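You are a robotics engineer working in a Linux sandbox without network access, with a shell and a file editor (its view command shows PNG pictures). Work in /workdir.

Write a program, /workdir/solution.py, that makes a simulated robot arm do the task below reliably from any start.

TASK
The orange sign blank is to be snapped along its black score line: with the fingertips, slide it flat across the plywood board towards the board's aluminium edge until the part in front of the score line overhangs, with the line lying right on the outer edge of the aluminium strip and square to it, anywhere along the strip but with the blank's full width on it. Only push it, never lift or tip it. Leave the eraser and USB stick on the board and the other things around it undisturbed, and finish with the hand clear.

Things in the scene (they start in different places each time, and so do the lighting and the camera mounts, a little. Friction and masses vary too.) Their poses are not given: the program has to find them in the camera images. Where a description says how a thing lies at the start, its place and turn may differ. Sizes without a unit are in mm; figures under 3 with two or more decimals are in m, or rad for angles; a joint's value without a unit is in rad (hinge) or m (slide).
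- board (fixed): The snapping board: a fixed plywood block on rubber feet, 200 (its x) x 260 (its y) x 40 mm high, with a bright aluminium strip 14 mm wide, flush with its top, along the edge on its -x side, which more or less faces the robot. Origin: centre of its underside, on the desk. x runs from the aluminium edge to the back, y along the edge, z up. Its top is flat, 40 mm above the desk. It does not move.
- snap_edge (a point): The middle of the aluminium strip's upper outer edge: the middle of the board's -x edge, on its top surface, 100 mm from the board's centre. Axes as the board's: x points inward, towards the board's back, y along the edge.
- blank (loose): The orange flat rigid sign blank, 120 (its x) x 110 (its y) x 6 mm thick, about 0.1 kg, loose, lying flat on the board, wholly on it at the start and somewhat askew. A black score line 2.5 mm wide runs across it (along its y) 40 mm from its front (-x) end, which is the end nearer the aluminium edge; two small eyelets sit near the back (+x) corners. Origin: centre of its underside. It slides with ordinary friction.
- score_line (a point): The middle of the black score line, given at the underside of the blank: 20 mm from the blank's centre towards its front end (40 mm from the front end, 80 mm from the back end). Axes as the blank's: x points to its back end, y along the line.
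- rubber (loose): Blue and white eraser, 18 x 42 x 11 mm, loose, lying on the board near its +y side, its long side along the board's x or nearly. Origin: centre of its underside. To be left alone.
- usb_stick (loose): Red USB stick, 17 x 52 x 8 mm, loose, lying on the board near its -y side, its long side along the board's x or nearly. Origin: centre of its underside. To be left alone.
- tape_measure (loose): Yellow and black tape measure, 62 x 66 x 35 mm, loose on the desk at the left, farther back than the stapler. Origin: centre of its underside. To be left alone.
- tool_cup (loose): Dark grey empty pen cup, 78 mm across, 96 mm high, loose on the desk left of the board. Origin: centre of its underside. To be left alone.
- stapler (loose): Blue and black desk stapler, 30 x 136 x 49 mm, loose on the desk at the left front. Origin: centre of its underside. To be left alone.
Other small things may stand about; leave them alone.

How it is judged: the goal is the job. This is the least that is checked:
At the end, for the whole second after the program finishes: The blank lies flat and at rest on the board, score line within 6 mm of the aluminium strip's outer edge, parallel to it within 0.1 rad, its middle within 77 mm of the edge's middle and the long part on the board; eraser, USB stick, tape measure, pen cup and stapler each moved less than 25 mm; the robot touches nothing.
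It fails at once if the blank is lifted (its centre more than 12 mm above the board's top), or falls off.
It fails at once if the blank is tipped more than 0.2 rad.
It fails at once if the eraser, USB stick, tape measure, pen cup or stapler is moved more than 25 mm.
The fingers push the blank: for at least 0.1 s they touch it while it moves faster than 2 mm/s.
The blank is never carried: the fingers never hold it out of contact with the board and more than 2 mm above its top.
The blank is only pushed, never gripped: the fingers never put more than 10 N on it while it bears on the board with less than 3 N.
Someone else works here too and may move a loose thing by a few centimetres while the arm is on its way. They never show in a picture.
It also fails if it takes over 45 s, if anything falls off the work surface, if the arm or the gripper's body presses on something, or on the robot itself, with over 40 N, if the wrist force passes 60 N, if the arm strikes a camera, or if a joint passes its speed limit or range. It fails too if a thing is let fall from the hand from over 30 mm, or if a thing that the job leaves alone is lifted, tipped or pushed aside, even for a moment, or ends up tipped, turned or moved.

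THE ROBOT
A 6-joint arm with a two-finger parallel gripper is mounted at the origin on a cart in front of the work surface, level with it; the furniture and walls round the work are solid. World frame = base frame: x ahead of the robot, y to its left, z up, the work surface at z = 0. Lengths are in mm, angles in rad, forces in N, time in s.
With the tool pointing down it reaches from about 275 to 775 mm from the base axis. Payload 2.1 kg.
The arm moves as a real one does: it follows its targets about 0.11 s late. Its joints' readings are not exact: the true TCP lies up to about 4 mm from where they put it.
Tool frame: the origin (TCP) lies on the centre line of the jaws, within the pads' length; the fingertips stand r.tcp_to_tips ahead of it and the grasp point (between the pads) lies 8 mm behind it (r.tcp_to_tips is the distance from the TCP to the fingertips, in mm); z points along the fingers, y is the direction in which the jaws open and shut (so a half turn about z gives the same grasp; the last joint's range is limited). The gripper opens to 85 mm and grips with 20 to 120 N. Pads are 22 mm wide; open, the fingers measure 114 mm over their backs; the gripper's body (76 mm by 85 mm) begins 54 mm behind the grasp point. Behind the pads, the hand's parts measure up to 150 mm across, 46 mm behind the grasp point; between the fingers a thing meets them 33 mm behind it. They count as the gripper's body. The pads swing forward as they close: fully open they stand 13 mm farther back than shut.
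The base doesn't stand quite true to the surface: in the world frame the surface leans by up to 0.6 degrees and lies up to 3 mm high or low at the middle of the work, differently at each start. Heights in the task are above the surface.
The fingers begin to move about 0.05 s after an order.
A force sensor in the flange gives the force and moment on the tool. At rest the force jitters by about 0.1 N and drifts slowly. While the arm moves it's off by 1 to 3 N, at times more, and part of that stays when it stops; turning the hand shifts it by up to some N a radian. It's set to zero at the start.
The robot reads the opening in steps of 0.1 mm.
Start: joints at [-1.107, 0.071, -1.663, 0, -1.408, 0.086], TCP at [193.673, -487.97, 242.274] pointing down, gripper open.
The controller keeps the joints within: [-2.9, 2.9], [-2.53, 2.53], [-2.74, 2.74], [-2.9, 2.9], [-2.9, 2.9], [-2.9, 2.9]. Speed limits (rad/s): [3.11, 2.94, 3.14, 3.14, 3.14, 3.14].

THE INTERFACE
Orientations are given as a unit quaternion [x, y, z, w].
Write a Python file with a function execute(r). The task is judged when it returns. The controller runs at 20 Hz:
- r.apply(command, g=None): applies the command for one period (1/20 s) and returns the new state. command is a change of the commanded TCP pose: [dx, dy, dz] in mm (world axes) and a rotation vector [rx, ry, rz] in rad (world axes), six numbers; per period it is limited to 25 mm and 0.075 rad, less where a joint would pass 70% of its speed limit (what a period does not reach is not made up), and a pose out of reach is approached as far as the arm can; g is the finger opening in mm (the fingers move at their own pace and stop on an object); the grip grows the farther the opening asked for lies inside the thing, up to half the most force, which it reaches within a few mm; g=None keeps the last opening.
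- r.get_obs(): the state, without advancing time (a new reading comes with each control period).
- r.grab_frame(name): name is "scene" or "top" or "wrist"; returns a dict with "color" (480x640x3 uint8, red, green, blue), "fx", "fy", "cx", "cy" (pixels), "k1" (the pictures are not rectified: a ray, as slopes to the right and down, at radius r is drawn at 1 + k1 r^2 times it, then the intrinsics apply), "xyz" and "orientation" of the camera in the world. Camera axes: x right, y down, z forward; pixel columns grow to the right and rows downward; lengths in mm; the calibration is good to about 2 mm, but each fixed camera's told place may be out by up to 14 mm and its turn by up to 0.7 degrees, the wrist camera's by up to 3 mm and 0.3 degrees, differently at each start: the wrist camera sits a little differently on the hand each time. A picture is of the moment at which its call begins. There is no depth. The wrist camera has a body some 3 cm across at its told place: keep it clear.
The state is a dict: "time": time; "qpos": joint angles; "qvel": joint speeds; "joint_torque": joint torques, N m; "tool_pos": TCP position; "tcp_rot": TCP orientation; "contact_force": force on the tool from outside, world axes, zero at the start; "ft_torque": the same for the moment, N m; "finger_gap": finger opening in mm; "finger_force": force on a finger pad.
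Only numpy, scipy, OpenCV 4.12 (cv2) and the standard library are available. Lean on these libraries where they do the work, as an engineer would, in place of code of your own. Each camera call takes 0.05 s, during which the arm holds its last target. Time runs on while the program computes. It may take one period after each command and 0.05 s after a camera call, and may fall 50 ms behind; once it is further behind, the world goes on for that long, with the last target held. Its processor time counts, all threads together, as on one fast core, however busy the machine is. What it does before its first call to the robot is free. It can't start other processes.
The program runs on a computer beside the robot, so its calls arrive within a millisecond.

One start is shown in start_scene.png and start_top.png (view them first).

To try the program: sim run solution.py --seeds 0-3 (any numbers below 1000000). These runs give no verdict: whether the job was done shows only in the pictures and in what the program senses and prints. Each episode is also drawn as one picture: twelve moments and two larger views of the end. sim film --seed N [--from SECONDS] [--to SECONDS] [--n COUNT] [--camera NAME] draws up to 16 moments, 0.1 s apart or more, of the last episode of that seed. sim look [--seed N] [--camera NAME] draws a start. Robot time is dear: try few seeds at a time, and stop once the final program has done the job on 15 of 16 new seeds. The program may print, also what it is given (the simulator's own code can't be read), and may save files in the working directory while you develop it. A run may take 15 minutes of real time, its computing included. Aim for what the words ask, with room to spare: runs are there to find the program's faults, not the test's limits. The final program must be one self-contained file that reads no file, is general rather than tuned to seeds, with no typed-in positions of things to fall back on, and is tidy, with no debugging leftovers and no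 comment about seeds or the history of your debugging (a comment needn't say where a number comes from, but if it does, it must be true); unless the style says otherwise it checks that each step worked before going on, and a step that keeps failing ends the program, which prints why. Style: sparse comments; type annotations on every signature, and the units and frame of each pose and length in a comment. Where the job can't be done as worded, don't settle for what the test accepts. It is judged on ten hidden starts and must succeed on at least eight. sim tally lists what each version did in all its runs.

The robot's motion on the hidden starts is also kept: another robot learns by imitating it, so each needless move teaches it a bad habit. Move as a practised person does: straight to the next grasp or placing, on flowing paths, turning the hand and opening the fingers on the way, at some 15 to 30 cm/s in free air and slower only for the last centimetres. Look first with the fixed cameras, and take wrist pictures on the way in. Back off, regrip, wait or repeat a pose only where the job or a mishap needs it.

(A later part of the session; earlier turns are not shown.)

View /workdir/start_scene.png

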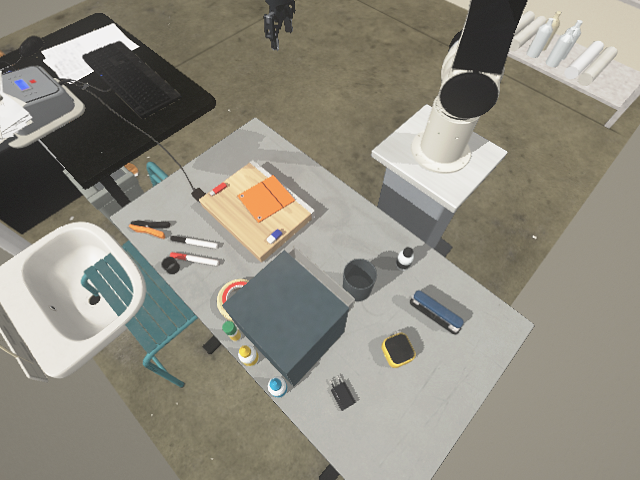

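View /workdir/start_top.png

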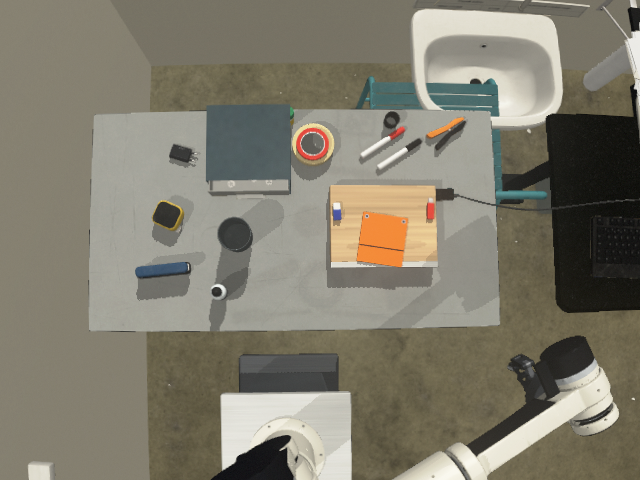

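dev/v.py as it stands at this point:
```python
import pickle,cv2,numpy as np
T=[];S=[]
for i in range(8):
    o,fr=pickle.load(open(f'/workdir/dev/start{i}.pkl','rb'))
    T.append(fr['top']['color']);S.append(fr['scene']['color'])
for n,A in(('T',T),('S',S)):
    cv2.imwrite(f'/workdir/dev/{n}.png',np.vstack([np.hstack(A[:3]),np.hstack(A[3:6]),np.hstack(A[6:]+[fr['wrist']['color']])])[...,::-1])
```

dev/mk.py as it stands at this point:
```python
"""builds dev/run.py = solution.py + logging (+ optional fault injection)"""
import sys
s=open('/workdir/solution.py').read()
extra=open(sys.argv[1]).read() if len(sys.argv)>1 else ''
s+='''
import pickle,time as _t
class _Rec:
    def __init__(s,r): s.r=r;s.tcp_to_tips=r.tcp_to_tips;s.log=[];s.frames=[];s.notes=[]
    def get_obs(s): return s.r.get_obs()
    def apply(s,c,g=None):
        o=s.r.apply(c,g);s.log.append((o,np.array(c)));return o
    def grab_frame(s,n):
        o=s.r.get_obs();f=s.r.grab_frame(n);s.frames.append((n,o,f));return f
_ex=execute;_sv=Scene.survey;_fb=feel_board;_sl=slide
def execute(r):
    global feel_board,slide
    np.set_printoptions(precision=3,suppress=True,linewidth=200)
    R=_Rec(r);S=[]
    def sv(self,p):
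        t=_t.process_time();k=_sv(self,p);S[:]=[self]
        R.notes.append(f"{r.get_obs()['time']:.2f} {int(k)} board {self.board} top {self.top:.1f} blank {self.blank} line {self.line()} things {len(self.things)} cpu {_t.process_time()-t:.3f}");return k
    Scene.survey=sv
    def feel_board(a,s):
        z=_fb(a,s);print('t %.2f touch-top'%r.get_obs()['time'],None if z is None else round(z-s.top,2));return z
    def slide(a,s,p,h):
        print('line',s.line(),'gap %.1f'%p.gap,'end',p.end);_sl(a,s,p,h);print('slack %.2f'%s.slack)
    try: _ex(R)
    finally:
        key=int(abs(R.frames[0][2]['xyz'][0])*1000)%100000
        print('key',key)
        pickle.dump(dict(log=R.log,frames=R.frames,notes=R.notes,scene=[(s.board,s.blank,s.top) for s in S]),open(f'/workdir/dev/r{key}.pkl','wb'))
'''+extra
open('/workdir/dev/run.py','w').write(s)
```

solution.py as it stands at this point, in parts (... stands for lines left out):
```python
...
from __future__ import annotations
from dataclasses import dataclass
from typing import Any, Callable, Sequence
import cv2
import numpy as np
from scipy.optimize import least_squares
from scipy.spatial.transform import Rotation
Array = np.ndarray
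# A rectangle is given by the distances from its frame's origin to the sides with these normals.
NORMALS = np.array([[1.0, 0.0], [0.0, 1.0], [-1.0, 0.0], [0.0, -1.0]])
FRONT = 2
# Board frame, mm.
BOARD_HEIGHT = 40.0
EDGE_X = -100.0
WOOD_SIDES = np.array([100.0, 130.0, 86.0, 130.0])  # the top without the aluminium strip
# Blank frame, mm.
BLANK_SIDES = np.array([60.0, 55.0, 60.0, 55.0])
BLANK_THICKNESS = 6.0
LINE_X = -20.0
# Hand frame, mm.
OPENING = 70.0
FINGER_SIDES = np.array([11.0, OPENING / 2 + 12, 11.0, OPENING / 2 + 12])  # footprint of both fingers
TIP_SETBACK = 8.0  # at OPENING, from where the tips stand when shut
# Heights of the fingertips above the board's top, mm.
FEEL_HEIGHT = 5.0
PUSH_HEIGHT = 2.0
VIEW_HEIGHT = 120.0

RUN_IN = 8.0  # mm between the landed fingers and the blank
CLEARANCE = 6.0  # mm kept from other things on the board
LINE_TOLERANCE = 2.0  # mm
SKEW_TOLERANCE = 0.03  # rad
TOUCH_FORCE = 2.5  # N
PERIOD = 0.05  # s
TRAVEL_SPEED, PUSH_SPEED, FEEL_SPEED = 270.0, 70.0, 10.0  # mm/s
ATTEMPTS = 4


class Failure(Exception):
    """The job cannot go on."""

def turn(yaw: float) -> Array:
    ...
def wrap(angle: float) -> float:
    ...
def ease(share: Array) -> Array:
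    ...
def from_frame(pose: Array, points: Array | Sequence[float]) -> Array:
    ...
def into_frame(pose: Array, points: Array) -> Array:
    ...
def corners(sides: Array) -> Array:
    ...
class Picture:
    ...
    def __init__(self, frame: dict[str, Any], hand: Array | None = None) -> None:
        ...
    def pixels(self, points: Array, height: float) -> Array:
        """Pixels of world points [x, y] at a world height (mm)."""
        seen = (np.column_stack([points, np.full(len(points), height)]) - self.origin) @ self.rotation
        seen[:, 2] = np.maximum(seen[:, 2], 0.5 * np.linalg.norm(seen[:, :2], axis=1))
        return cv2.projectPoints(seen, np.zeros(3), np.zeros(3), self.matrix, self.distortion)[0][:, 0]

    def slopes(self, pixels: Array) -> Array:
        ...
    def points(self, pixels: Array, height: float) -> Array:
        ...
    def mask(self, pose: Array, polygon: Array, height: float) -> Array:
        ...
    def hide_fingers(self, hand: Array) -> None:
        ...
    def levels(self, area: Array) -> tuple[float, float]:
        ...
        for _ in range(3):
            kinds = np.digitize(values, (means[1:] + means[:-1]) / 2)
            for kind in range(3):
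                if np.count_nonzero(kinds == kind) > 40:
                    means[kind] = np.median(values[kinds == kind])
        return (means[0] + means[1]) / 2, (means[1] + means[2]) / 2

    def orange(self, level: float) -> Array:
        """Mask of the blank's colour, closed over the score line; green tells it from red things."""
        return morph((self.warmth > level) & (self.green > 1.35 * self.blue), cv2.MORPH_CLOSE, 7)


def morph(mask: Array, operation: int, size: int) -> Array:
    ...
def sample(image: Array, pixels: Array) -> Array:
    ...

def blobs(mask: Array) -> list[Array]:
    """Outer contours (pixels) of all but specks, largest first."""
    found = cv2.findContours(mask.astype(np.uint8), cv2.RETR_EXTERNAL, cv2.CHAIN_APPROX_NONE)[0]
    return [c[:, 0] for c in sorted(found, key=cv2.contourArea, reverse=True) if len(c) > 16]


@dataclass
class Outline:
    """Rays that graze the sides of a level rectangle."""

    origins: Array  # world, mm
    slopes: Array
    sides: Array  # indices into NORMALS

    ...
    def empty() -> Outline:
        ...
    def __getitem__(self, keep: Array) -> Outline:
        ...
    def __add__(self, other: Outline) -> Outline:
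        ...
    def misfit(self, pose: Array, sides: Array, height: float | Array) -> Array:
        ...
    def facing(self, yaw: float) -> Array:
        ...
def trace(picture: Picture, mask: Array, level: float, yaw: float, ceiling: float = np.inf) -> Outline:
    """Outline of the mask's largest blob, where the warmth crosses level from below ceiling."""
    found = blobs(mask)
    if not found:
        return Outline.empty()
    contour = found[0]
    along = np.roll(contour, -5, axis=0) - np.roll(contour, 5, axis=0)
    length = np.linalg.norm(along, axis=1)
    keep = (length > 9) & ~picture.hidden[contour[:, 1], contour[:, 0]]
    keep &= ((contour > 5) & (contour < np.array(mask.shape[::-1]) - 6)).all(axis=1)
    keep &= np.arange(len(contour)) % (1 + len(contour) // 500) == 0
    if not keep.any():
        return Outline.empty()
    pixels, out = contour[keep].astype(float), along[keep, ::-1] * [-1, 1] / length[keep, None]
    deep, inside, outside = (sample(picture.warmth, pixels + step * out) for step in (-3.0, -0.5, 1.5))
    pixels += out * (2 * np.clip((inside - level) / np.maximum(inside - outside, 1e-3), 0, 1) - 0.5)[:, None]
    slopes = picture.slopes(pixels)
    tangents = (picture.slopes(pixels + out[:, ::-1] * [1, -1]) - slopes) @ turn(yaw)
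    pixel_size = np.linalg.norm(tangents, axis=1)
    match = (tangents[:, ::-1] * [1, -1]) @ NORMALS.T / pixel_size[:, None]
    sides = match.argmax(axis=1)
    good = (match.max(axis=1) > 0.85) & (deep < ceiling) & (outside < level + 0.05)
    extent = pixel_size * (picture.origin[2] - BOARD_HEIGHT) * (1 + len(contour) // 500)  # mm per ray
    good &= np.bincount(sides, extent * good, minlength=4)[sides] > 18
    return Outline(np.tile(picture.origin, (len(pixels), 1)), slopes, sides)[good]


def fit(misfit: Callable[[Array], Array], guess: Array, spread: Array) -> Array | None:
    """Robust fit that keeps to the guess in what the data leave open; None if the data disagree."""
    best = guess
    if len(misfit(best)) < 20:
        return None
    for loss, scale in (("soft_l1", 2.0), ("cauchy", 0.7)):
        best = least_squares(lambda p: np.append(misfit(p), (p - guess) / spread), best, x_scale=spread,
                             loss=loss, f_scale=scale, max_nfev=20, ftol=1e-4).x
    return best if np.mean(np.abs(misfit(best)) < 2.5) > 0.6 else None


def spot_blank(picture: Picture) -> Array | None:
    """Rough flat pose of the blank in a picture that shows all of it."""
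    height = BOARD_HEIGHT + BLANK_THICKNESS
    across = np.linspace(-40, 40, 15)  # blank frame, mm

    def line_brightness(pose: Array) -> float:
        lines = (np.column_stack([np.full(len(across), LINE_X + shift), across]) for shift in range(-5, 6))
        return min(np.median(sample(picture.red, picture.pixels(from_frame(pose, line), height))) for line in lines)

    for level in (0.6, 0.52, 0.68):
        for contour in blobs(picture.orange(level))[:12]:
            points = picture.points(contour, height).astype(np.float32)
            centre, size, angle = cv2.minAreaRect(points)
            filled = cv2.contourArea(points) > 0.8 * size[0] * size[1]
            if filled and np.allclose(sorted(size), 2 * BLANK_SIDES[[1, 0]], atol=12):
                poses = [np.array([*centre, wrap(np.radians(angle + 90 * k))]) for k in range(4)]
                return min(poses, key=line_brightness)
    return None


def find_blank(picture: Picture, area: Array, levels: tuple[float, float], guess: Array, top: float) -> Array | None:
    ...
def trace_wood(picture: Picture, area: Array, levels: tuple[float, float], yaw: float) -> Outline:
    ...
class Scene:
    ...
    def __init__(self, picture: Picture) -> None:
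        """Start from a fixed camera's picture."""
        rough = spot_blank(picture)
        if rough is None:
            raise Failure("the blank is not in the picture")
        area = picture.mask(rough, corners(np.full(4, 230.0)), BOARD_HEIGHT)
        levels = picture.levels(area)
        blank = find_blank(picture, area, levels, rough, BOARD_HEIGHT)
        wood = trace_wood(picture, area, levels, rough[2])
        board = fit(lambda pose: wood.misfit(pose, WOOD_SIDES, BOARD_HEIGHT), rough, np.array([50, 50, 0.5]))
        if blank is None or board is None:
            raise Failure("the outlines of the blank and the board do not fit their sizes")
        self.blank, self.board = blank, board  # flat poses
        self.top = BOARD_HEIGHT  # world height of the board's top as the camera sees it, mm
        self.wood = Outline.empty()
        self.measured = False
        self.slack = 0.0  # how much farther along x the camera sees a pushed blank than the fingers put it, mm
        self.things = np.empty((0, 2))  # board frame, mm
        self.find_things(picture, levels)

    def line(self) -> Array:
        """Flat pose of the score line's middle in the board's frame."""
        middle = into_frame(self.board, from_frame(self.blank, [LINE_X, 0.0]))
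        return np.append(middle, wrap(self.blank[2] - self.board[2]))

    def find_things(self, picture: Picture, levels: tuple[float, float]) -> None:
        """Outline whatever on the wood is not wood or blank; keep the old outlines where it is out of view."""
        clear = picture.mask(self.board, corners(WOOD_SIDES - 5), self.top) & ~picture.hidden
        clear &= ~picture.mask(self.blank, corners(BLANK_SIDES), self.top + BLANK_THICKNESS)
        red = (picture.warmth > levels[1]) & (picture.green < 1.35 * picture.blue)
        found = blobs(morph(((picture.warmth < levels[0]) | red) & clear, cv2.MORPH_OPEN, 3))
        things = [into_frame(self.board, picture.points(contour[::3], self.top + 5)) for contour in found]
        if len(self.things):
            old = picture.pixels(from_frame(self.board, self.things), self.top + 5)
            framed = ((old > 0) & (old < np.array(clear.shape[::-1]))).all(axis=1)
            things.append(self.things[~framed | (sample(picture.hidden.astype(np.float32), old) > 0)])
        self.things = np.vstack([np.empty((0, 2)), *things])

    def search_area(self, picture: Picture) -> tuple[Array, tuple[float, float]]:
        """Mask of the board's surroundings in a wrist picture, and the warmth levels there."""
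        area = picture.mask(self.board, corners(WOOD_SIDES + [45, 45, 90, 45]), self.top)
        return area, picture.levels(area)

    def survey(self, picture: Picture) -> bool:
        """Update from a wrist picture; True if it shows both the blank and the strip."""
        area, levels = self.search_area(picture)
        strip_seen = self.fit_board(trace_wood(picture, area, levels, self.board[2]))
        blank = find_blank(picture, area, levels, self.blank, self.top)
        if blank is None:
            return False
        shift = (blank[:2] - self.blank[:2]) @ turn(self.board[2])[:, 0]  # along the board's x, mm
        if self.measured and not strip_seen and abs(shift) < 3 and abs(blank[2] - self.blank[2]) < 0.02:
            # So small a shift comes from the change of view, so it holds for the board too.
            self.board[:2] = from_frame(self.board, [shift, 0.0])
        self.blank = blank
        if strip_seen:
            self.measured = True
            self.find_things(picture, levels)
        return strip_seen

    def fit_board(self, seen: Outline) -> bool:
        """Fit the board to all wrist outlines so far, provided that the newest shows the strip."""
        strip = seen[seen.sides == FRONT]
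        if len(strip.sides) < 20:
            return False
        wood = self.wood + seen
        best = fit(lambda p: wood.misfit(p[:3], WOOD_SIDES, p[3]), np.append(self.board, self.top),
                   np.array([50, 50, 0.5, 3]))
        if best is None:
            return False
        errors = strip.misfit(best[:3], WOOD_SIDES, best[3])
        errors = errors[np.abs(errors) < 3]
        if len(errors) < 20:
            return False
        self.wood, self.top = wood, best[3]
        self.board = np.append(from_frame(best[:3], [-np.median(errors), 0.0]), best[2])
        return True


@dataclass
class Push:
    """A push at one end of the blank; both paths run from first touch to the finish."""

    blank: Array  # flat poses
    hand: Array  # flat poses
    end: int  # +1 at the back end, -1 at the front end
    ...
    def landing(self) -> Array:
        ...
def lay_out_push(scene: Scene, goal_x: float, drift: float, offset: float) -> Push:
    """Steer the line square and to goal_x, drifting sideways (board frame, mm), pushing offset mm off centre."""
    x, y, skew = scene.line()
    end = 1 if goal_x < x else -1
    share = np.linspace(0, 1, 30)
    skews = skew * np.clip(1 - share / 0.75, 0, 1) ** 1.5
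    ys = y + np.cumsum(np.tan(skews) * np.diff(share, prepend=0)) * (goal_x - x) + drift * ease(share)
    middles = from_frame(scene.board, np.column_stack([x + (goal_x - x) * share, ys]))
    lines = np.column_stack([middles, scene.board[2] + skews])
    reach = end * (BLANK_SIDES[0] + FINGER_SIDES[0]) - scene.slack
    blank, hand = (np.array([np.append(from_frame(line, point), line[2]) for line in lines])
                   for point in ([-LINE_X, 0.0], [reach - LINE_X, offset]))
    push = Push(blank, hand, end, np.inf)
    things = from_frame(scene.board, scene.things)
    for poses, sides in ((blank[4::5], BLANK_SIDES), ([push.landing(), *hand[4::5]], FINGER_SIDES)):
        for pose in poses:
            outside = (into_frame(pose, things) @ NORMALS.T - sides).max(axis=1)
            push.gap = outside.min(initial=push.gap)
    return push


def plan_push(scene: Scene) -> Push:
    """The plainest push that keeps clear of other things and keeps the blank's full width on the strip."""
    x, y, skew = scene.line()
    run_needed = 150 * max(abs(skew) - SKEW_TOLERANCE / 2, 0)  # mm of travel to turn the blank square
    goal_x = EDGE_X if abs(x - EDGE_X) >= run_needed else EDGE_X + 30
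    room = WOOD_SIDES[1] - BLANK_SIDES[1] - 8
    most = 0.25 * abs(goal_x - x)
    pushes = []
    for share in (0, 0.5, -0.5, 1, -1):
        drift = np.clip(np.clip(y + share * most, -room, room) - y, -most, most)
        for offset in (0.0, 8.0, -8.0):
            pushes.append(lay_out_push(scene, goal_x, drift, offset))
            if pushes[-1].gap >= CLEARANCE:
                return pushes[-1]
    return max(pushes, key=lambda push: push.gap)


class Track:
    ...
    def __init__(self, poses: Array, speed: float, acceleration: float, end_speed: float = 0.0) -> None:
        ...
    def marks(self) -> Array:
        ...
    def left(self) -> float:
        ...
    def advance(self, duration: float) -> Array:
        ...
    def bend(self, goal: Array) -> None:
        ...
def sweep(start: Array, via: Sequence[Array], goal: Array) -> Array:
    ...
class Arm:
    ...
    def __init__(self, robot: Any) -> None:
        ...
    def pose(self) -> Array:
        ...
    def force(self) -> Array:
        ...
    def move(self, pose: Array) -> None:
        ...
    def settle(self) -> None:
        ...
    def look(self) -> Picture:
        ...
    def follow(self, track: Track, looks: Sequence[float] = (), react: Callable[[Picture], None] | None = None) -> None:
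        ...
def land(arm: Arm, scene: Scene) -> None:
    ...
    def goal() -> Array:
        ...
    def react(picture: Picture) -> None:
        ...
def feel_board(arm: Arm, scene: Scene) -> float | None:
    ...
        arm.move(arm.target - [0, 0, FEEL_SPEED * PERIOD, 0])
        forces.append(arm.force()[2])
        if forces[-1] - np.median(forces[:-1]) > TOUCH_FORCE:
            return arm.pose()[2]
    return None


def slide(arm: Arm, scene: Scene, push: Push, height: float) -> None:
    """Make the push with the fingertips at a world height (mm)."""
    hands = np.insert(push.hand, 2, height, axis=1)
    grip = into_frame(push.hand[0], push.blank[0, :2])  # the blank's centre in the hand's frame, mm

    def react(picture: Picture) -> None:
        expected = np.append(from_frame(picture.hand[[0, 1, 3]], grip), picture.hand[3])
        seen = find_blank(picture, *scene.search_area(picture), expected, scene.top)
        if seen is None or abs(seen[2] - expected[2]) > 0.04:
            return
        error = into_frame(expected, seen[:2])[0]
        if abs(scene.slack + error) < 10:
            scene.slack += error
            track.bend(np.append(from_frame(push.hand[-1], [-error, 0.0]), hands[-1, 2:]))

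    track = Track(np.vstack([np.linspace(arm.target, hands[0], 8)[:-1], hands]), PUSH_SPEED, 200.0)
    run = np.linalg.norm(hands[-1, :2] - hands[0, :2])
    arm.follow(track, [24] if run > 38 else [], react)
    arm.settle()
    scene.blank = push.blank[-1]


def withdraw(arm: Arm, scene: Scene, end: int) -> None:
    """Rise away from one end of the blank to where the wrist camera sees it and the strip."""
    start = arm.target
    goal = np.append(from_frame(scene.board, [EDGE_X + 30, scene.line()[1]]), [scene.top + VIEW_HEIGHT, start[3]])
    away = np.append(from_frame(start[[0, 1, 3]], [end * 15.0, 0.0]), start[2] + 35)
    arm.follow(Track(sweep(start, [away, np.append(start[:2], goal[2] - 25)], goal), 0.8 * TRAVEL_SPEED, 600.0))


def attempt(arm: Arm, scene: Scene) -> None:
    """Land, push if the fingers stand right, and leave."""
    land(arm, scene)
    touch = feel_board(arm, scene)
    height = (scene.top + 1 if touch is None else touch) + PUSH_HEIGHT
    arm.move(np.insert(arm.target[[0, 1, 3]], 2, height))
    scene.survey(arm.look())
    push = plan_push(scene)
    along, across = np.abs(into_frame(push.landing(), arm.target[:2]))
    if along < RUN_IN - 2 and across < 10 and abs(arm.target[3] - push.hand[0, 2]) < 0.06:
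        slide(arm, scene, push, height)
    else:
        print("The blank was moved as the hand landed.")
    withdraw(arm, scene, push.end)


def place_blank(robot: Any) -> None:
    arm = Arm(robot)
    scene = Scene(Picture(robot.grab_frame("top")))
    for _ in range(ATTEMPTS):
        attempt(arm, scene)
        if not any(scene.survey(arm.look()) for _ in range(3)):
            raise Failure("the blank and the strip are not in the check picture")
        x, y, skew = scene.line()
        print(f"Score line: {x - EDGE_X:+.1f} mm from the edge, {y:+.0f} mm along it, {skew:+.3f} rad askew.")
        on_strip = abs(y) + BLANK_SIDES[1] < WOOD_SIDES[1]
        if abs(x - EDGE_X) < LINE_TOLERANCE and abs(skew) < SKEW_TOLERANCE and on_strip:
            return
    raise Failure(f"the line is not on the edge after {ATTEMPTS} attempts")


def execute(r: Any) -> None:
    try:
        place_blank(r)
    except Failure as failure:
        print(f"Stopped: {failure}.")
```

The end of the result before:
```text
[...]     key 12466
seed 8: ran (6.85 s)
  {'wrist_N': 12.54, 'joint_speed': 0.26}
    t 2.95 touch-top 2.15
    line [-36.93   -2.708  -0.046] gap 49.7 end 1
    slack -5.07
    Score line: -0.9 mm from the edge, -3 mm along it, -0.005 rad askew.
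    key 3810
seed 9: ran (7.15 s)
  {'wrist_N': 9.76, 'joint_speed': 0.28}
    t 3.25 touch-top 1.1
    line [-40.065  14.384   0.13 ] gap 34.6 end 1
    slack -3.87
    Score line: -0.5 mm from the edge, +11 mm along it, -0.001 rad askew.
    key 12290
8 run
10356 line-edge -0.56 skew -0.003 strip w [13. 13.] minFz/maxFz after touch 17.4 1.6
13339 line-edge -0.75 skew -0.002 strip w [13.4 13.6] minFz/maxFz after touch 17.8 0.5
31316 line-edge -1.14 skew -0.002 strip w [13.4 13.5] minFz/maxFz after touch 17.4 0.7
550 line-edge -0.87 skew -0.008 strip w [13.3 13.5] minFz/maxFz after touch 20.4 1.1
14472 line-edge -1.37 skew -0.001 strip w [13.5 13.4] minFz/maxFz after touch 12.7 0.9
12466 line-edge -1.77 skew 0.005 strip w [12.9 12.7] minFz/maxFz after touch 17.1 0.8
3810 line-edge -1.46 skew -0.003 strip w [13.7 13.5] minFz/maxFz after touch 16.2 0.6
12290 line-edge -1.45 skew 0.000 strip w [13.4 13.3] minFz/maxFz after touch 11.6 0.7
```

```bash
cd /workdir; cat > dev/t3.py <<'E'
import pickle,sys,glob;sys.path.insert(0,'/workdir')
from solution import *
np.set_printoptions(precision=2,suppress=True,linewidth=200)
for fn in ([f'dev/r{k}.pkl' for k in sys.argv[1:]] or sorted(glob.glob('dev/r[0-9]*.pkl'))):
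    d=pickle.load(open(fn,'rb'));s=Scene(Picture(d['frames'][0][2]));l0=s.line();t0=s.things.copy()
    out=[]
    for n,o,f in d['frames'][1:6]:
        ax=Rotation.from_quat(o['tcp_rot']).as_matrix()
        k=s.survey(Picture(f,np.append(o['tool_pos']+3*ax[:,2],np.arctan2(ax[1,0],ax[0,0]))));out.append(f"{int(k)}{(s.line()-l0)[:2].round(1)}")
    m=lambda t:np.r_[t[t[:,1]>0].mean(0),t[t[:,1]<0].mean(0)]
    print(fn,l0,*out,'things',m(t0).round(0),(m(s.things)-m(t0)).round(0))
    cmd=d['frames'][0][1]['tool_pos']+np.cumsum([c[:3] for o,c in d['log']],0);act=np.array([o['tool_pos'] for o,c in d['log']])
    low=act[:,2]<act[:,2].min()+5;ax=turn(s.board[2])[:,0]
    print('    overshoot',round((cmd[low,:2]@ax).min()-(act[low,:2]@ax).min(),2))
E
python3 dev/t3.py
```

View /workdir/dev/S.png

```text
dev/r10356.pkl [-43.81  12.68  -0.14] 1[ 0.5 -8.4] 1[ 0.4 -0.5] 1[ 0.4 -0.3] 1[ 0.6 -0. ] 0[0.6 0.5] things [ -23.  116.  -13. -113.] [ 2. -3.  9. -0.]
    overshoot -0.07
dev/r12290.pkl [-41.03  14.1    0.13] 1[0.6 0.6] 1[1.  0.4] 1[1.4 0.4] 1[1.  0.5] 0[1.  0.4] things [ -47.  114.  -56. -113.] [ 0.  1.  9. -1.]
    overshoot -0.05
dev/r12466.pkl [-49.43  12.55   0.11] 1[-0.3  1.1] 1[-0.4  0.5] 1[-0.5  0.2] 0[-0.4  0.2] 0[-0.5  0.3] things [  29.  113.  -23. -114.] [ 2.  0.  1. -1.]
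    overshoot -0.04
dev/r13339.pkl [-54.27   0.01  -0.11] 1[-2.  10.8] 1[-0.1 -0.3] 1[-0.4 -0.6] 0[-0.4 -0.5] 0[-0.4 -0.6] things [  24.  113.  -14. -113.] [ 0. -1.  9. -1.]
    overshoot 0.01
dev/r14472.pkl [-35.62   6.36  -0.05] 1[1.  4.7] 1[0.8 0.3] 1[1.4 0.1] 1[1.4 0.1] 0[1.4 0.2] things [  18.  113.  -48. -113.] [ 2. -0. -2.  0.]
    overshoot -0.11
dev/r29886.pkl [-39.15  15.6    0.07] 1[ 0.4 -4.3] 1[ 0.2 -0.7] 1[ 0.3 -0.9] 1[ 0.6 -0.9] 0[ 0.6 -0.8] things [   4.  116.   30. -116.] [ 1. -2.  7.  0.]
    overshoot -0.09
dev/r30794.pkl [-49.6   -2.96  -0.03] 1[-0.1  0.8] 1[0.2 0.6] 1[0.5 0.6] 0[0.5 0.6] 0[0.5 0.4] things [   4.  111.  -23. -113.] [ 2.  1.  6. -3.]
    overshoot 0.13
dev/r31316.pkl [-43.33  -2.89  -0.1 ] 1[0.4 1.2] 1[-0.4 -0.1] 1[0.7 0.5] 0[0.7 0.5] 0[0.7 0.8] things [  37.  113.   -5. -112.] [ 0. -1.  1. -0.]
    overshoot -0.19
dev/r3810.pkl [-37.99  -3.3   -0.05] 0[11.6 -8.8] 1[ 0.4 -0. ] 1[0.7 0. ] 1[1.1 0.5] 0[1.1 0.4] things [ -41.  114.  -31. -115.] [ 3. -0.  4. -1.]
    overshoot 0.12
dev/r550.pkl [-54.91  -2.57  -0.14] 1[-0.3 -1.4] 1[-0.6  1.9] 1[-0.3  1.6] 0[-0.3  1.6] 0[-0.3  1.8] things [ -45.  114.  -11. -112.] [-1.  0.  8. -0.]
    overshoot -0.03
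```

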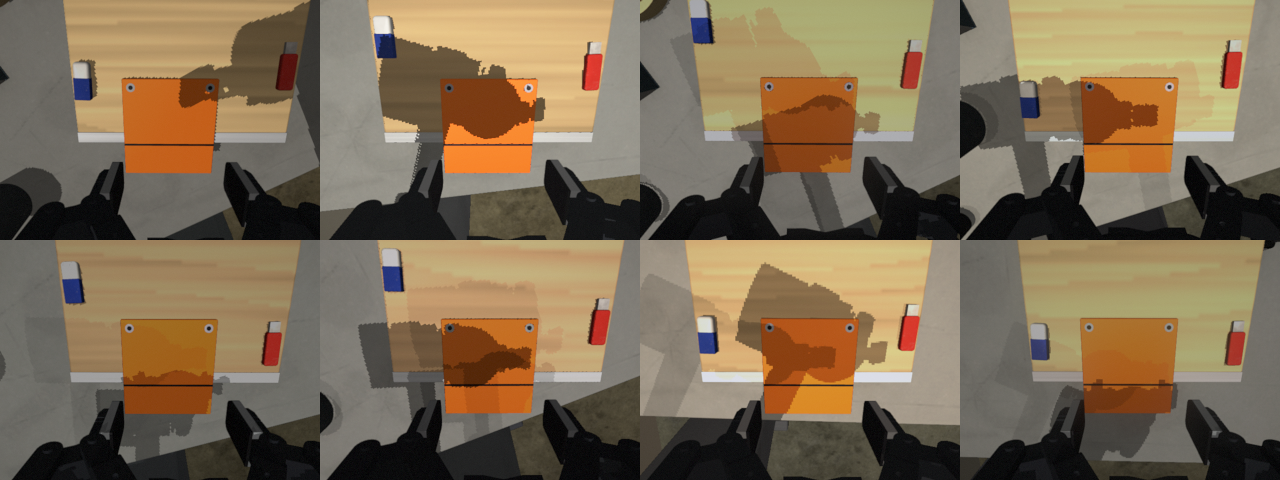

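```bash
cd /workdir; python3 - <<'E'
s=open('solution.py').read()
def rep(a,b):
    global s
    assert s.count(a)==1,(s.count(a),a)
    s=s.replace(a,b)
def between(a,b,new):
    global s
    i=s.index(a);j=s.index(b,i);s=s[:i]+new+s[j:]
rep("FEEL_HEIGHT = 5.0","FEEL_HEIGHT = 6.0")
rep("RUN_IN = 8.0","RUN_IN = 9.0")
rep("270.0, 70.0, 10.0","270.0, 70.0, 11.0")
rep("# Heights of the fingertips","CAMERA_BIAS = -3.5  # where the wrist camera sees a thing less where the fingers meet it, along x\n# Heights of the fingertips")
rep("        seen[:, 2] = np.maximum(seen[:, 2], 0.5 * np.linalg.norm(seen[:, :2], axis=1))\n",
    "        seen[:, 2] = np.maximum(seen[:, 2], 0.5 * np.linalg.norm(seen[:, :2], axis=1))  # tames points far out of view\n")
rep("    contour = found[0]\n","    contour = found[0]\n    stride = 1 + len(contour) // 500\n")
rep("% (1 + len(contour) // 500) == 0","% stride == 0")
rep("* (1 + len(contour) // 500)  # mm per ray","* stride  # mm of outline per ray")
rep("minlength=4)[sides] > 18","minlength=4)[sides] > 18  # eyelets and specks are no sides")
between("        self.wood = Outline.empty()","    def line(self)",'''        self.wood = Outline.empty()  # from the wrist pictures
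        self.measured = False  # by the wrist camera
        self.strip_seen = False  # in the last wrist picture
        self.bias = CAMERA_BIAS  # mm, refined while pushing
        self.things = np.empty((0, 2))  # outline points, board frame, mm
        self.find_things(picture, levels)

''')
s=s.replace("scene.slack","scene.bias")
between("        clear = picture.mask(","        red = (",'''        hidden = morph(picture.hidden, cv2.MORPH_DILATE, 21)
        clear = picture.mask(self.board, corners(WOOD_SIDES - 5), self.top) & ~hidden
        clear &= ~picture.mask(self.blank, corners(BLANK_SIDES + 2), self.top + BLANK_THICKNESS)
''')
rep("sample(picture.hidden.astype(np.float32), old)","sample(hidden.astype(np.float32), old)")
rep("WOOD_SIDES + [45, 45, 90, 45]","WOOD_SIDES + [45, 45, 100, 45]")
between("    def survey(self","@dataclass\nclass Push",'''    def survey(self, picture: Picture) -> bool:
        """Update from a wrist picture; True if the blank was measured."""
        area, levels = self.search_area(picture)
        blank = find_blank(picture, area, levels, self.blank, self.top)
        self.strip_seen = blank is not None and self.fit_board(trace_wood(picture, area, levels, self.board[2]))
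        self.measured |= self.strip_seen
        if blank is None or not self.measured:
            return False
        change = blank - self.blank
        if self.strip_seen:
            refined = find_blank(picture, area, levels, blank, self.top)
            blank = blank if refined is None else refined
        elif np.linalg.norm(change[:2]) < 3 and abs(change[2]) < 0.02:
            # So small a change comes from the new viewpoint, and holds for the hidden strip too.
            self.board[:2] += change[:2]
        self.blank = blank
        self.find_things(picture, levels)
        return True

    def fit_board(self, seen: Outline) -> bool:
        """Fit the board to all wrist outlines so far, and its edge to the newest if that shows the strip."""
        strip, wood = seen[seen.sides == FRONT], self.wood + seen
        if len(strip.sides) < 20 or np.count_nonzero(wood.sides % 2) < 20:
            return False
        best = fit(lambda p: wood.misfit(p[:3], WOOD_SIDES, p[3]), np.append(self.board, self.top),
                   np.array([50, 50, 0.5, 3]))
        if best is None:
            return False
        errors = strip.misfit(best[:3], WOOD_SIDES, best[3])
        errors = errors[np.abs(errors) < 3]
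        if len(errors) < 20:
            return False
        self.wood, self.top = wood, best[3]
        self.board = np.append(from_frame(best[:3], [-np.median(errors), 0.0]), best[2])
        return True


''')
between("def plan_push","    room = ",'''def choose_goal(scene: Scene) -> float:
    """Where to push the line (board x, mm): to the edge, or back first if the run is too short to square it."""
    x, _, skew = scene.line()
    too_short = abs(skew) > SKEW_TOLERANCE and abs(x - EDGE_X) < min(150 * abs(skew), 25)
    return EDGE_X + 30 if too_short else EDGE_X


def plan_push(scene: Scene, goal_x: float) -> Push:
    """The plainest push that keeps clear of other things and keeps the blank's full width on the strip."""
    x, y, _ = scene.line()
''')
between("def land(","def slide(",'''def land(arm: Arm, scene: Scene, goal_x: float) -> Push:
    """Bring the fingertips to just above the board's level beside the blank, measuring on the way."""
    push = plan_push(scene, goal_x)

    def goal() -> Array:
        return np.insert(push.landing(), 2, scene.top + FEEL_HEIGHT)

    def react(picture: Picture) -> None:
        nonlocal push
        if scene.survey(picture):
            push = plan_push(scene, goal_x)
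            track.bend(goal())

    start, finish = arm.target, goal()
    via = [np.append((start[:2] + finish[:2]) / 2, start[2]), finish[:3] + [0, 0, 0.75 * (start[2] - finish[2])]]
    track = Track(sweep(start, via, finish), TRAVEL_SPEED, 500.0, FEEL_SPEED)
    arm.follow(track, (255, 205, 155, 100, 50), react)
    return push


def feel_board(arm: Arm, scene: Scene) -> float:
    """Sink until the fingertips touch the board; their world height (mm) there."""
    forces = [arm.force()[2]]
    while arm.target[2] > scene.top - 6:
        arm.move(arm.target - [0, 0, FEEL_SPEED * PERIOD, 0])
        if arm.force()[2] - np.median(forces) > TOUCH_FORCE:
            return arm.pose()[2]
        forces.append(arm.force()[2])
    print("No board under the fingers; going by the camera's height.")
    return scene.top + 2


''')
rep("arm.follow(track, [24] if run > 38 else [], react)","arm.follow(track, [min(24, run - 14)] if run > 24 else [], react)")
between("def attempt(","        x, y, skew = scene.line()\n        print",'''def attempt(arm: Arm, scene: Scene) -> None:
    """Land, push if the fingers stand right, and leave."""
    goal_x = choose_goal(scene)
    end = land(arm, scene, goal_x).end
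    if not scene.measured:
        raise Failure("the wrist camera did not find the blank and the strip")
    # The front end overhangs, so there is no board to feel or to scrape there.
    height = feel_board(arm, scene) + PUSH_HEIGHT if end > 0 else scene.top
    arm.move(np.insert(arm.target[[0, 1, 3]], 2, height))
    seen = scene.survey(arm.look())
    push = plan_push(scene, goal_x)
    along, across = into_frame(push.landing(), arm.target[:2])
    placed = end * along > 3 - RUN_IN and abs(across) < 10 and abs(arm.target[3] - push.hand[0, 2]) < 0.06
    if seen and push.end == end and placed and push.gap > -2:
        slide(arm, scene, push, height)
    else:
        print("No push: " + ("something is in the way." if push.gap <= -2 else "the blank is not at the fingers."))
    withdraw(arm, scene, end)


def first_look(robot: Any) -> Scene:
    try:
        return Scene(Picture(robot.grab_frame("top")))
    except Failure:
        return Scene(Picture(robot.grab_frame("scene")))


def place_blank(robot: Any) -> None:
    scene = first_look(robot)
    arm = Arm(robot)
    for _ in range(ATTEMPTS):
        attempt(arm, scene)
        if not any(scene.survey(arm.look()) and scene.strip_seen for _ in range(3)):
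            raise Failure("the blank and the strip are not in the check picture")
''')
open('solution.py','w').write(s)
E
sed -i 's/s\.slack/s.bias/; s/{int(k)} board/{int(k)}{int(self.strip_seen)} board/' dev/mk.py
cat > dev/t4.py <<'E'
import pickle,sys,glob,time;sys.path.insert(0,'/workdir')
from solution import *
np.set_printoptions(precision=2,suppress=True,linewidth=200)
for i in range(8):
    o,fr=pickle.load(open(f'dev/start{i}.pkl','rb'))
    for n in('top','scene'):
        t=time.process_time()
        try: s=Scene(Picture(fr[n]));print(i,n,s.board,s.line(),round(plan_push(s,-100).gap),round(time.process_time()-t,3),end=' | ')
        except Failure as e: print(i,n,e,end=' | ')
    print()
f=dict(fr['top']);f['color']=cv2.imread('start_top.png')[...,::-1];s=Scene(Picture(f));print(s.board,s.line())
rng=np.random.default_rng(0)
def replay(d,gain,shift,at):
    def pic(j):
        n,o,f=d['frames'][j];ax=Rotation.from_quat(o['tcp_rot']).as_matrix();f=dict(f);f['color']=np.clip(f['color']*gain,0,255).astype(np.uint8)
        return Picture(f,np.append(o['tool_pos']+3*ax[:,2],np.arctan2(ax[1,0],ax[0,0])) if j else None)
    s=Scene(pic(0));out=''
    for j in range(1,7):
        if j==at: s.blank=s.blank+shift
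        out+=str(int(s.survey(pic(j)))+int(s.strip_seen))
    return s.line(),plan_push(s,-100).gap,out
for fn in sorted(glob.glob('dev/r[0-9]*.pkl')):
    d=pickle.load(open(fn,'rb'));l0,g0,out=replay(d,1,0,0);print(fn,l0,round(g0),out)
    for k in range(16):
        gain=rng.uniform(.55,1.3)*rng.uniform(.88,1.12,3) if k<8 else np.ones(3);a=rng.uniform(0,6.28)
        shift=np.array([45*np.cos(a),45*np.sin(a),rng.uniform(-.3,.3)])*(k>=8);at=k%5+1
        try: l,g,out=replay(d,gain,shift,at)
        except Failure as e: print('   ',gain,e);continue
        if abs(l-l0)[0]>1.2 or abs(l-l0)[1]>3 or abs(l-l0)[2]>.015 or g<g0-8 or out[-1]=='0': print('    ',gain,shift,at,l-l0,round(g),out)
E
python3 dev/t4.py
```

```text
0 top [ 509.3  -247.11   -0.6 ] [-39.15  15.6    0.07] 34 0.03 | 0 scene [ 491.18 -250.08   -0.59] [-39.75  15.44   0.08] 32 0.024 | 
1 top [ 496.25 -146.7     0.16] [-49.6   -2.96  -0.03] 48 0.022 | 1 scene [ 519.97 -157.38    0.16] [-47.73  -3.64  -0.03] 39 0.023 | 
2 top [ 557.72 -227.13   -0.53] [-43.81  12.68  -0.14] 37 0.022 | 2 scene [ 549.96 -203.6    -0.53] [-43.3    4.65  -0.13] 33 0.022 | 
3 top [ 507.2  -257.86   -0.13] [-54.27   0.01  -0.11] 46 0.023 | 3 scene [ 514.32 -240.17   -0.13] [-56.02  -1.7   -0.11] 44 0.021 | 
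4 top [ 558.32 -204.27   -0.55] [-43.33  -2.89  -0.1 ] 45 0.022 | 4 scene [ 563.08 -222.07   -0.53] [-45.93  -0.83  -0.1 ] 45 0.023 | 
5 top [ 534.3  -180.85   -0.38] [-54.91  -2.57  -0.14] 42 0.025 | 5 scene [ 546.36 -191.15   -0.37] [-57.92  -1.47  -0.15] 40 0.023 | 
6 top [ 533.48 -225.06   -0.3 ] [-35.62   6.36  -0.05] 41 0.022 | 6 scene [ 541.68 -220.07   -0.29] [-35.36   6.03  -0.05] 38 0.022 | 
7 top [ 493.7  -247.9    -0.42] [-49.43  12.55   0.11] 31 0.024 | 7 scene [ 480.47 -236.53   -0.42] [-51.4   10.06   0.1 ] 26 0.024 | 
[ 533.74 -239.72   -0.01] [-48.11   4.05  -0.15]
dev/r10356.pkl [-43.22  12.69  -0.14] 34 022211
dev/r12290.pkl [-40.07  14.6    0.13] 34 222211
    [1.43 1.18 1.43] the outlines of the blank and the board do not fit their sizes
dev/r12466.pkl [-49.89  12.77   0.1 ] 30 222111
dev/r13339.pkl [-54.67  -0.62  -0.11] 45 022111
     [1.31 1.23 1.19] [-0. -0. -0.] 2 [ 0.1 -0.  -0. ] 12 022111
     [1.2  1.32 1.28] [ 0. -0. -0.] 5 [-0.02 -0.01 -0.  ] 15 022111
dev/r14472.pkl [-34.3    6.49  -0.06] 39 022211
dev/r29886.pkl [-38.51  14.68   0.08] 32 022211
dev/r30794.pkl [-49.14  -2.42  -0.03] 49 222111
dev/r31316.pkl [-42.41  -2.15  -0.11] 44 022111
dev/r3810.pkl [-36.97  -2.85  -0.05] 50 202211
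     [1.22 1.1  1.3 ] [-0.  0.  0.] 1 [-0.01  0.05 -0.  ] 7 202211
     [0.86 0.88 0.94] [ 0.  0. -0.] 2 [ 0.  0. -0.] 22 202211
     [0.93 0.9  0.84] [-0. -0. -0.] 3 [ 1.46 -0.14  0.  ] 51 022211
    [1.39 1.4  1.22] the outlines of the blank and the board do not fit their sizes
     [0.95 0.98 0.85] [-0.  0.  0.] 1 [ 1.43 -0.13 -0.  ] 51 022211
    [1.07 0.96 0.95] the outlines of the blank and the board do not fit their sizes
     [1. 1. 1.] [21.7  39.42 -0.21] 5 [ 0.78 39.75 -0.  ] 11 202211
     [1. 1. 1.] [ 9.42 44.   -0.09] 5 [ 0.96 44.18 -0.  ] 7 202211
dev/r550.pkl [-55.32  -1.11  -0.15] 40 022111
```

```bash
cd /workdir; cat > dev/t5.py <<'E'
import pickle,sys;sys.path.insert(0,'/workdir')
from solution import *
np.set_printoptions(precision=2,suppress=True,linewidth=200)
d=pickle.load(open(f'dev/r{sys.argv[1]}.pkl','rb'));A=[];B=[]
s=Scene(Picture(d['frames'][0][2]))
for j in (0,1,2):
    n,o,f=d['frames'][j];ax=Rotation.from_quat(o['tcp_rot']).as_matrix()
    p=Picture(f,np.append(o['tool_pos']+3*ax[:,2],np.arctan2(ax[1,0],ax[0,0])) if j else None)
    area=p.mask(s.blank,corners(np.full(4,230.)),40) if j==0 else s.search_area(p)[0];lv=p.levels(area)
    w=trace_wood(p,area,lv,s.board[2]);print(lv,np.bincount(w.sides,minlength=4),s.board)
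    for k in range(4): print('  ',k,w.misfit(s.board,WOOD_SIDES,40.)[w.sides==k][::4].round(0))
    im=f['color'].copy();g=np.dstack([np.clip(p.warmth*255,0,255).astype(np.uint8)]*3)
    for u in p.pixels(p.origin[:2]+w.slopes*(p.origin[2]-40),40): cv2.circle(g,tuple(u.round().astype(int)),0 if j==0 else 1,(255,0,0),-1)
    if j==0:
        c=p.pixels(s.board[None,:2],40)[0].astype(int);im,g=[cv2.resize(x[c[1]-90:c[1]+90,c[0]-120:c[0]+120],(640,480),interpolation=0) for x in(im,g)]
    A.append(im);B.append(g)
cv2.imwrite('dev/T.png',np.vstack([np.hstack(A),np.hstack(B)])[...,::-1])
E
python3 dev/t5.py 3810
```

View /workdir/dev/T.png

```text
(np.float64(0.25447487086057663), np.float64(0.5518000423908234)) [103   0  70  42] [ 485.49 -229.22    0.03]
   0 [   0.   -1.   -0.   -0.    0.   -1.   -0.   -0.    0.   -0.   -1.   -0.   -0.   -0.   -1.   -1.   -0.   -0.   -1.   -1. -164.   -0.   -1.   -0.   -0.    0.]
   1 []
   2 [-68.  -1.  -1.  -1.  -0.  -1.  -1.  -1.  -1.  -1.  -1.  -1.  -2.  -1.  -1.  -2.  -2.  -1.]
   3 [-0. -0.  1. -0. -0.  1. -1. -0.  0. -0. -0.]
(np.float64(0.29545336961746216), np.float64(0.6151414513587952)) [  0  20 107  65] [ 485.49 -229.22    0.03]
   0 []
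   1 [-16. -16. -16. -16.   7.]
   2 [2. 2. 2. 3. 3. 3. 3. 3. 3. 3. 3. 3. 3. 3. 3. 3. 3. 3. 3. 3. 4. 4. 4. 4. 4. 4. 4.]
   3 [-9. -9. -9. -9. -9. -9. -9. -9. -9. -9. -9. -9. -9. -9. -9. -9. -8.]
(np.float64(0.3069564700126648), np.float64(0.6363307237625122)) [ 59  34 128  92] [ 485.49 -229.22    0.03]
   0 [-5. -5. -5. -5. -5. -5. -5. -5. -5. -5. -5. -5. -5. -5. -5.]
   1 [  6.   6.   6. -16. -16. -17. -16.   7.   7.]
   2 [-63. -64. -64.   2.   2.   2.   2.   2.   2.   2.   2.   2.   2.   2.   3.   3.   3.   3.   3.   3.   4.   4.   4.   4.   3.   3.   3.   3.   4.   4.   4.   4.]
   3 [-10. -10. -10. -10. -10. -10. -10. -10. -10.  -9.  -9.  -9.  -9.  -9.  -9. -10.  -9.  -9.  -9.  -9.  -9.  -9.  -9.]
```

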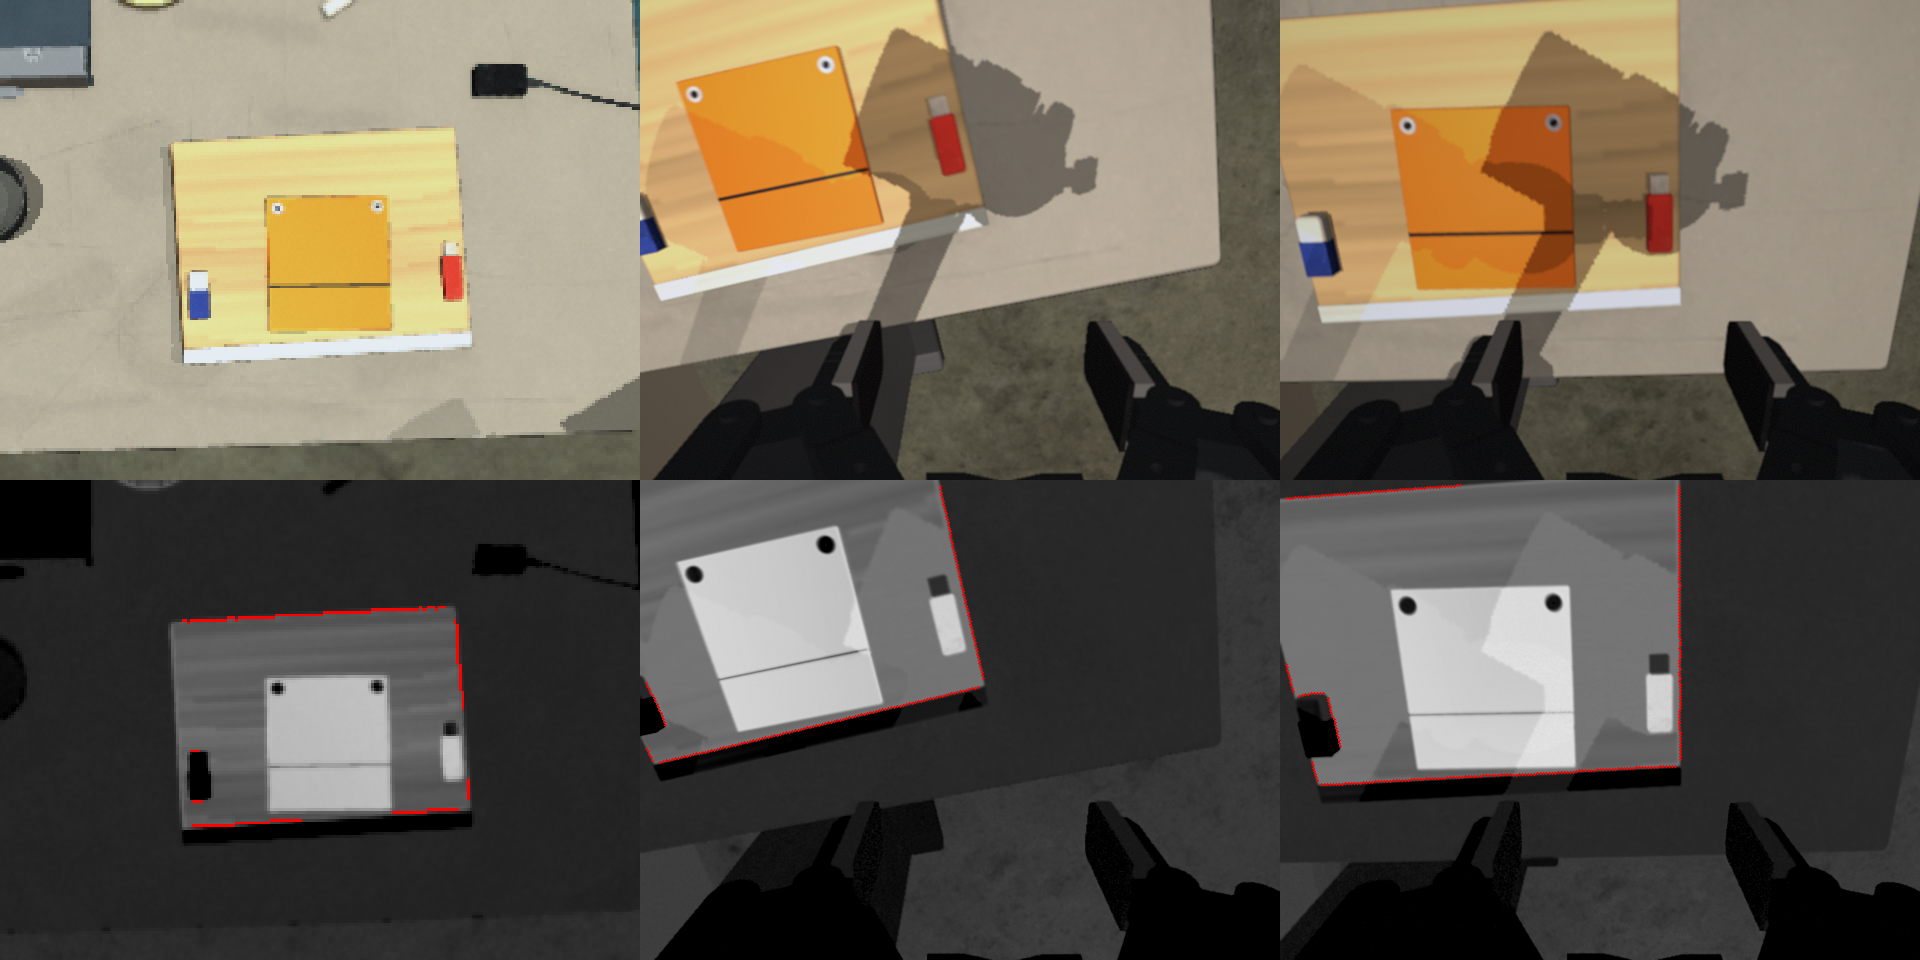

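```bash
cd /workdir; cat > dev/ed.py <<'E'
s=open('/workdir/solution.py').read()
def rep(a,b):
    global s
    assert s.count(a)==1,(s.count(a),a)
    s=s.replace(a,b)
def between(a,b,new):
    global s
    i=s.index(a);j=s.index(b,i);s=s[:i]+new+s[j:]
def save(): open('/workdir/solution.py','w').write(s)
E
python3 - <<'E'
import sys;sys.path.insert(0,'dev')
from ed import *
between("    best = guess\n","def spot_blank",'''    if len(misfit(guess)) < 20:
        return None
    best = guess
    for scale in (1000.0, 20.0, 8.0, 4.0, 2.0, 1.0, 1.0):  # mm; outliers lose their weight step by step
        weights = 1 / (1 + (misfit(best) / scale) ** 2)
        best = least_squares(lambda p: np.append(weights * misfit(p), (p - guess) / spread), best,
                             method="lm", x_scale=spread, ftol=1e-3).x
    return best if np.mean(np.abs(misfit(best)) < 2.5) > 0.5 else None


''')
between("    def orange(","def morph",'''    def reddish(self) -> Array:
        return self.green - self.blue < 0.17 * (self.red - self.blue)

    def orange(self, level: float) -> Array:
        """Mask of the blank's colour, closed over the score line."""
        return morph((self.warmth > level) & ~self.reddish(), cv2.MORPH_CLOSE, 7)


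''')
between("    def find_things","    def search_area",'''    def find_things(self, picture: Picture, levels: tuple[float, float]) -> None:
        """Outline the blue eraser and the red stick; keep the old outlines where they are out of view."""
        clear = picture.mask(self.board, corners(WOOD_SIDES), self.top) & ~picture.hidden
        clear &= ~picture.mask(self.blank, corners(BLANK_SIDES + 2), self.top + BLANK_THICKNESS)
        coloured = (picture.warmth < -0.5) | ((picture.warmth > levels[1]) & picture.reddish())
        found = blobs(morph(coloured & clear, cv2.MORPH_OPEN, 3))
        things = [into_frame(self.board, picture.points(contour[::3], self.top + 5)) for contour in found]
        if len(self.things):
            old = picture.pixels(from_frame(self.board, self.things), self.top + 5)
            framed = ((old > 0) & (old < np.array(clear.shape[::-1]))).all(axis=1)
            things.append(self.things[~framed | (sample(picture.hidden.astype(np.float32), old) > 0)])
        self.things = np.vstack([np.empty((0, 2)), *things])

''')
rep("    things = from_frame(scene.board, scene.things)\n","    things = from_frame(scene.board, np.vstack([scene.things + [x, 0] for x in (-PALE_END, 0, PALE_END)]))\n")
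rep("# Blank frame, mm.\n","PALE_END = 20.0  # how far the eraser and the stick may reach along x beyond their coloured parts\n# Blank frame, mm.\n")
rep("""np.append(self.board, self.top),
                   np.array([50, 50, 0.5, 3]))
        if best is None:""","""np.append(self.board, BOARD_HEIGHT),
                   np.array([50, 50, 0.5, 2]))
        if best is None or abs(best[3] - BOARD_HEIGHT) > 14:""")
rep("[x, 0] for x in","[shift, 0] for shift in")
save()
E
python3 dev/t4.py
```

```text
0 top [ 509.31 -247.11   -0.6 ] [-39.15  15.6    0.07] 35 0.033 | 0 scene [ 491.17 -250.07   -0.59] [-39.73  15.46   0.08] 34 0.026 | 
1 top [ 496.24 -146.7     0.16] [-49.12  -3.    -0.03] 46 0.028 | 1 scene [ 519.98 -157.38    0.16] [-49.64  -4.59  -0.01] 45 0.025 | 
2 top [ 557.91 -226.8    -0.53] [-43.83  12.3   -0.14] 39 0.026 | 2 scene [ 549.87 -203.68   -0.53] [-42.67   5.12  -0.14] 35 0.025 | 
3 top [ 507.2  -257.86   -0.13] [-54.24  -0.    -0.11] 45 0.024 | 3 scene [ 514.32 -240.17   -0.13] [-54.83  -1.27  -0.13] 43 0.025 | 
4 top [ 558.29 -204.25   -0.55] [-43.06  -2.94  -0.1 ] 44 0.027 | 4 scene [ 563.07 -222.06   -0.53] [-45.93  -0.83  -0.1 ] 45 0.024 | 
5 top [ 534.24 -180.82   -0.38] [-54.14  -2.47  -0.15] 40 0.026 | 5 scene [ 546.37 -191.15   -0.37] [-57.94  -1.48  -0.15] 41 0.024 | 
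6 top [ 533.48 -225.06   -0.3 ] [-35.63   6.34  -0.05] 43 0.028 | 6 scene [ 541.67 -220.09   -0.29] [-35.35   6.06  -0.05] 40 0.024 | 
7 top [ 493.71 -247.9    -0.42] [-49.67  12.52   0.11] 31 0.024 | 7 scene [ 480.47 -236.53   -0.42] [-50.71  10.9    0.09] 28 0.02 | 
[ 533.68 -239.7    -0.01] [-48.74   4.96  -0.15]
dev/r10356.pkl [-43.3   12.7   -0.14] 36 022211
dev/r12290.pkl [-40.06  14.59   0.13] 37 222211
    [1.43 1.18 1.43] the outlines of the blank and the board do not fit their sizes
dev/r12466.pkl [-49.91  12.76   0.1 ] 30 222111
dev/r13339.pkl [-54.69  -0.62  -0.11] 43 022111
dev/r14472.pkl [-34.31   6.46  -0.06] 40 022211
dev/r29886.pkl [-38.5   14.67   0.08] 33 022211
dev/r30794.pkl [-49.15  -2.43  -0.03] 48 222111
dev/r31316.pkl [-42.63  -2.31  -0.11] 42 022111
dev/r3810.pkl [-36.93  -2.82  -0.05] 48 222211
     [0.93 0.9  0.84] [-0. -0. -0.] 3 [ 1.45 -0.19  0.  ] 49 022211
    [1.39 1.4  1.22] the outlines of the blank and the board do not fit their sizes
     [0.95 0.98 0.85] [-0.  0.  0.] 1 [ 1.42 -0.18  0.  ] 49 022211
    [1.07 0.96 0.95] the outlines of the blank and the board do not fit their sizes
     [1. 1. 1.] [21.7  39.42 -0.21] 5 [ 0.79 39.88 -0.  ] 12 222211
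     [1. 1. 1.] [ 9.42 44.   -0.09] 5 [ 0.97 44.19 -0.  ] 8 222211
dev/r550.pkl [-55.36  -1.14  -0.15] 38 022111
```

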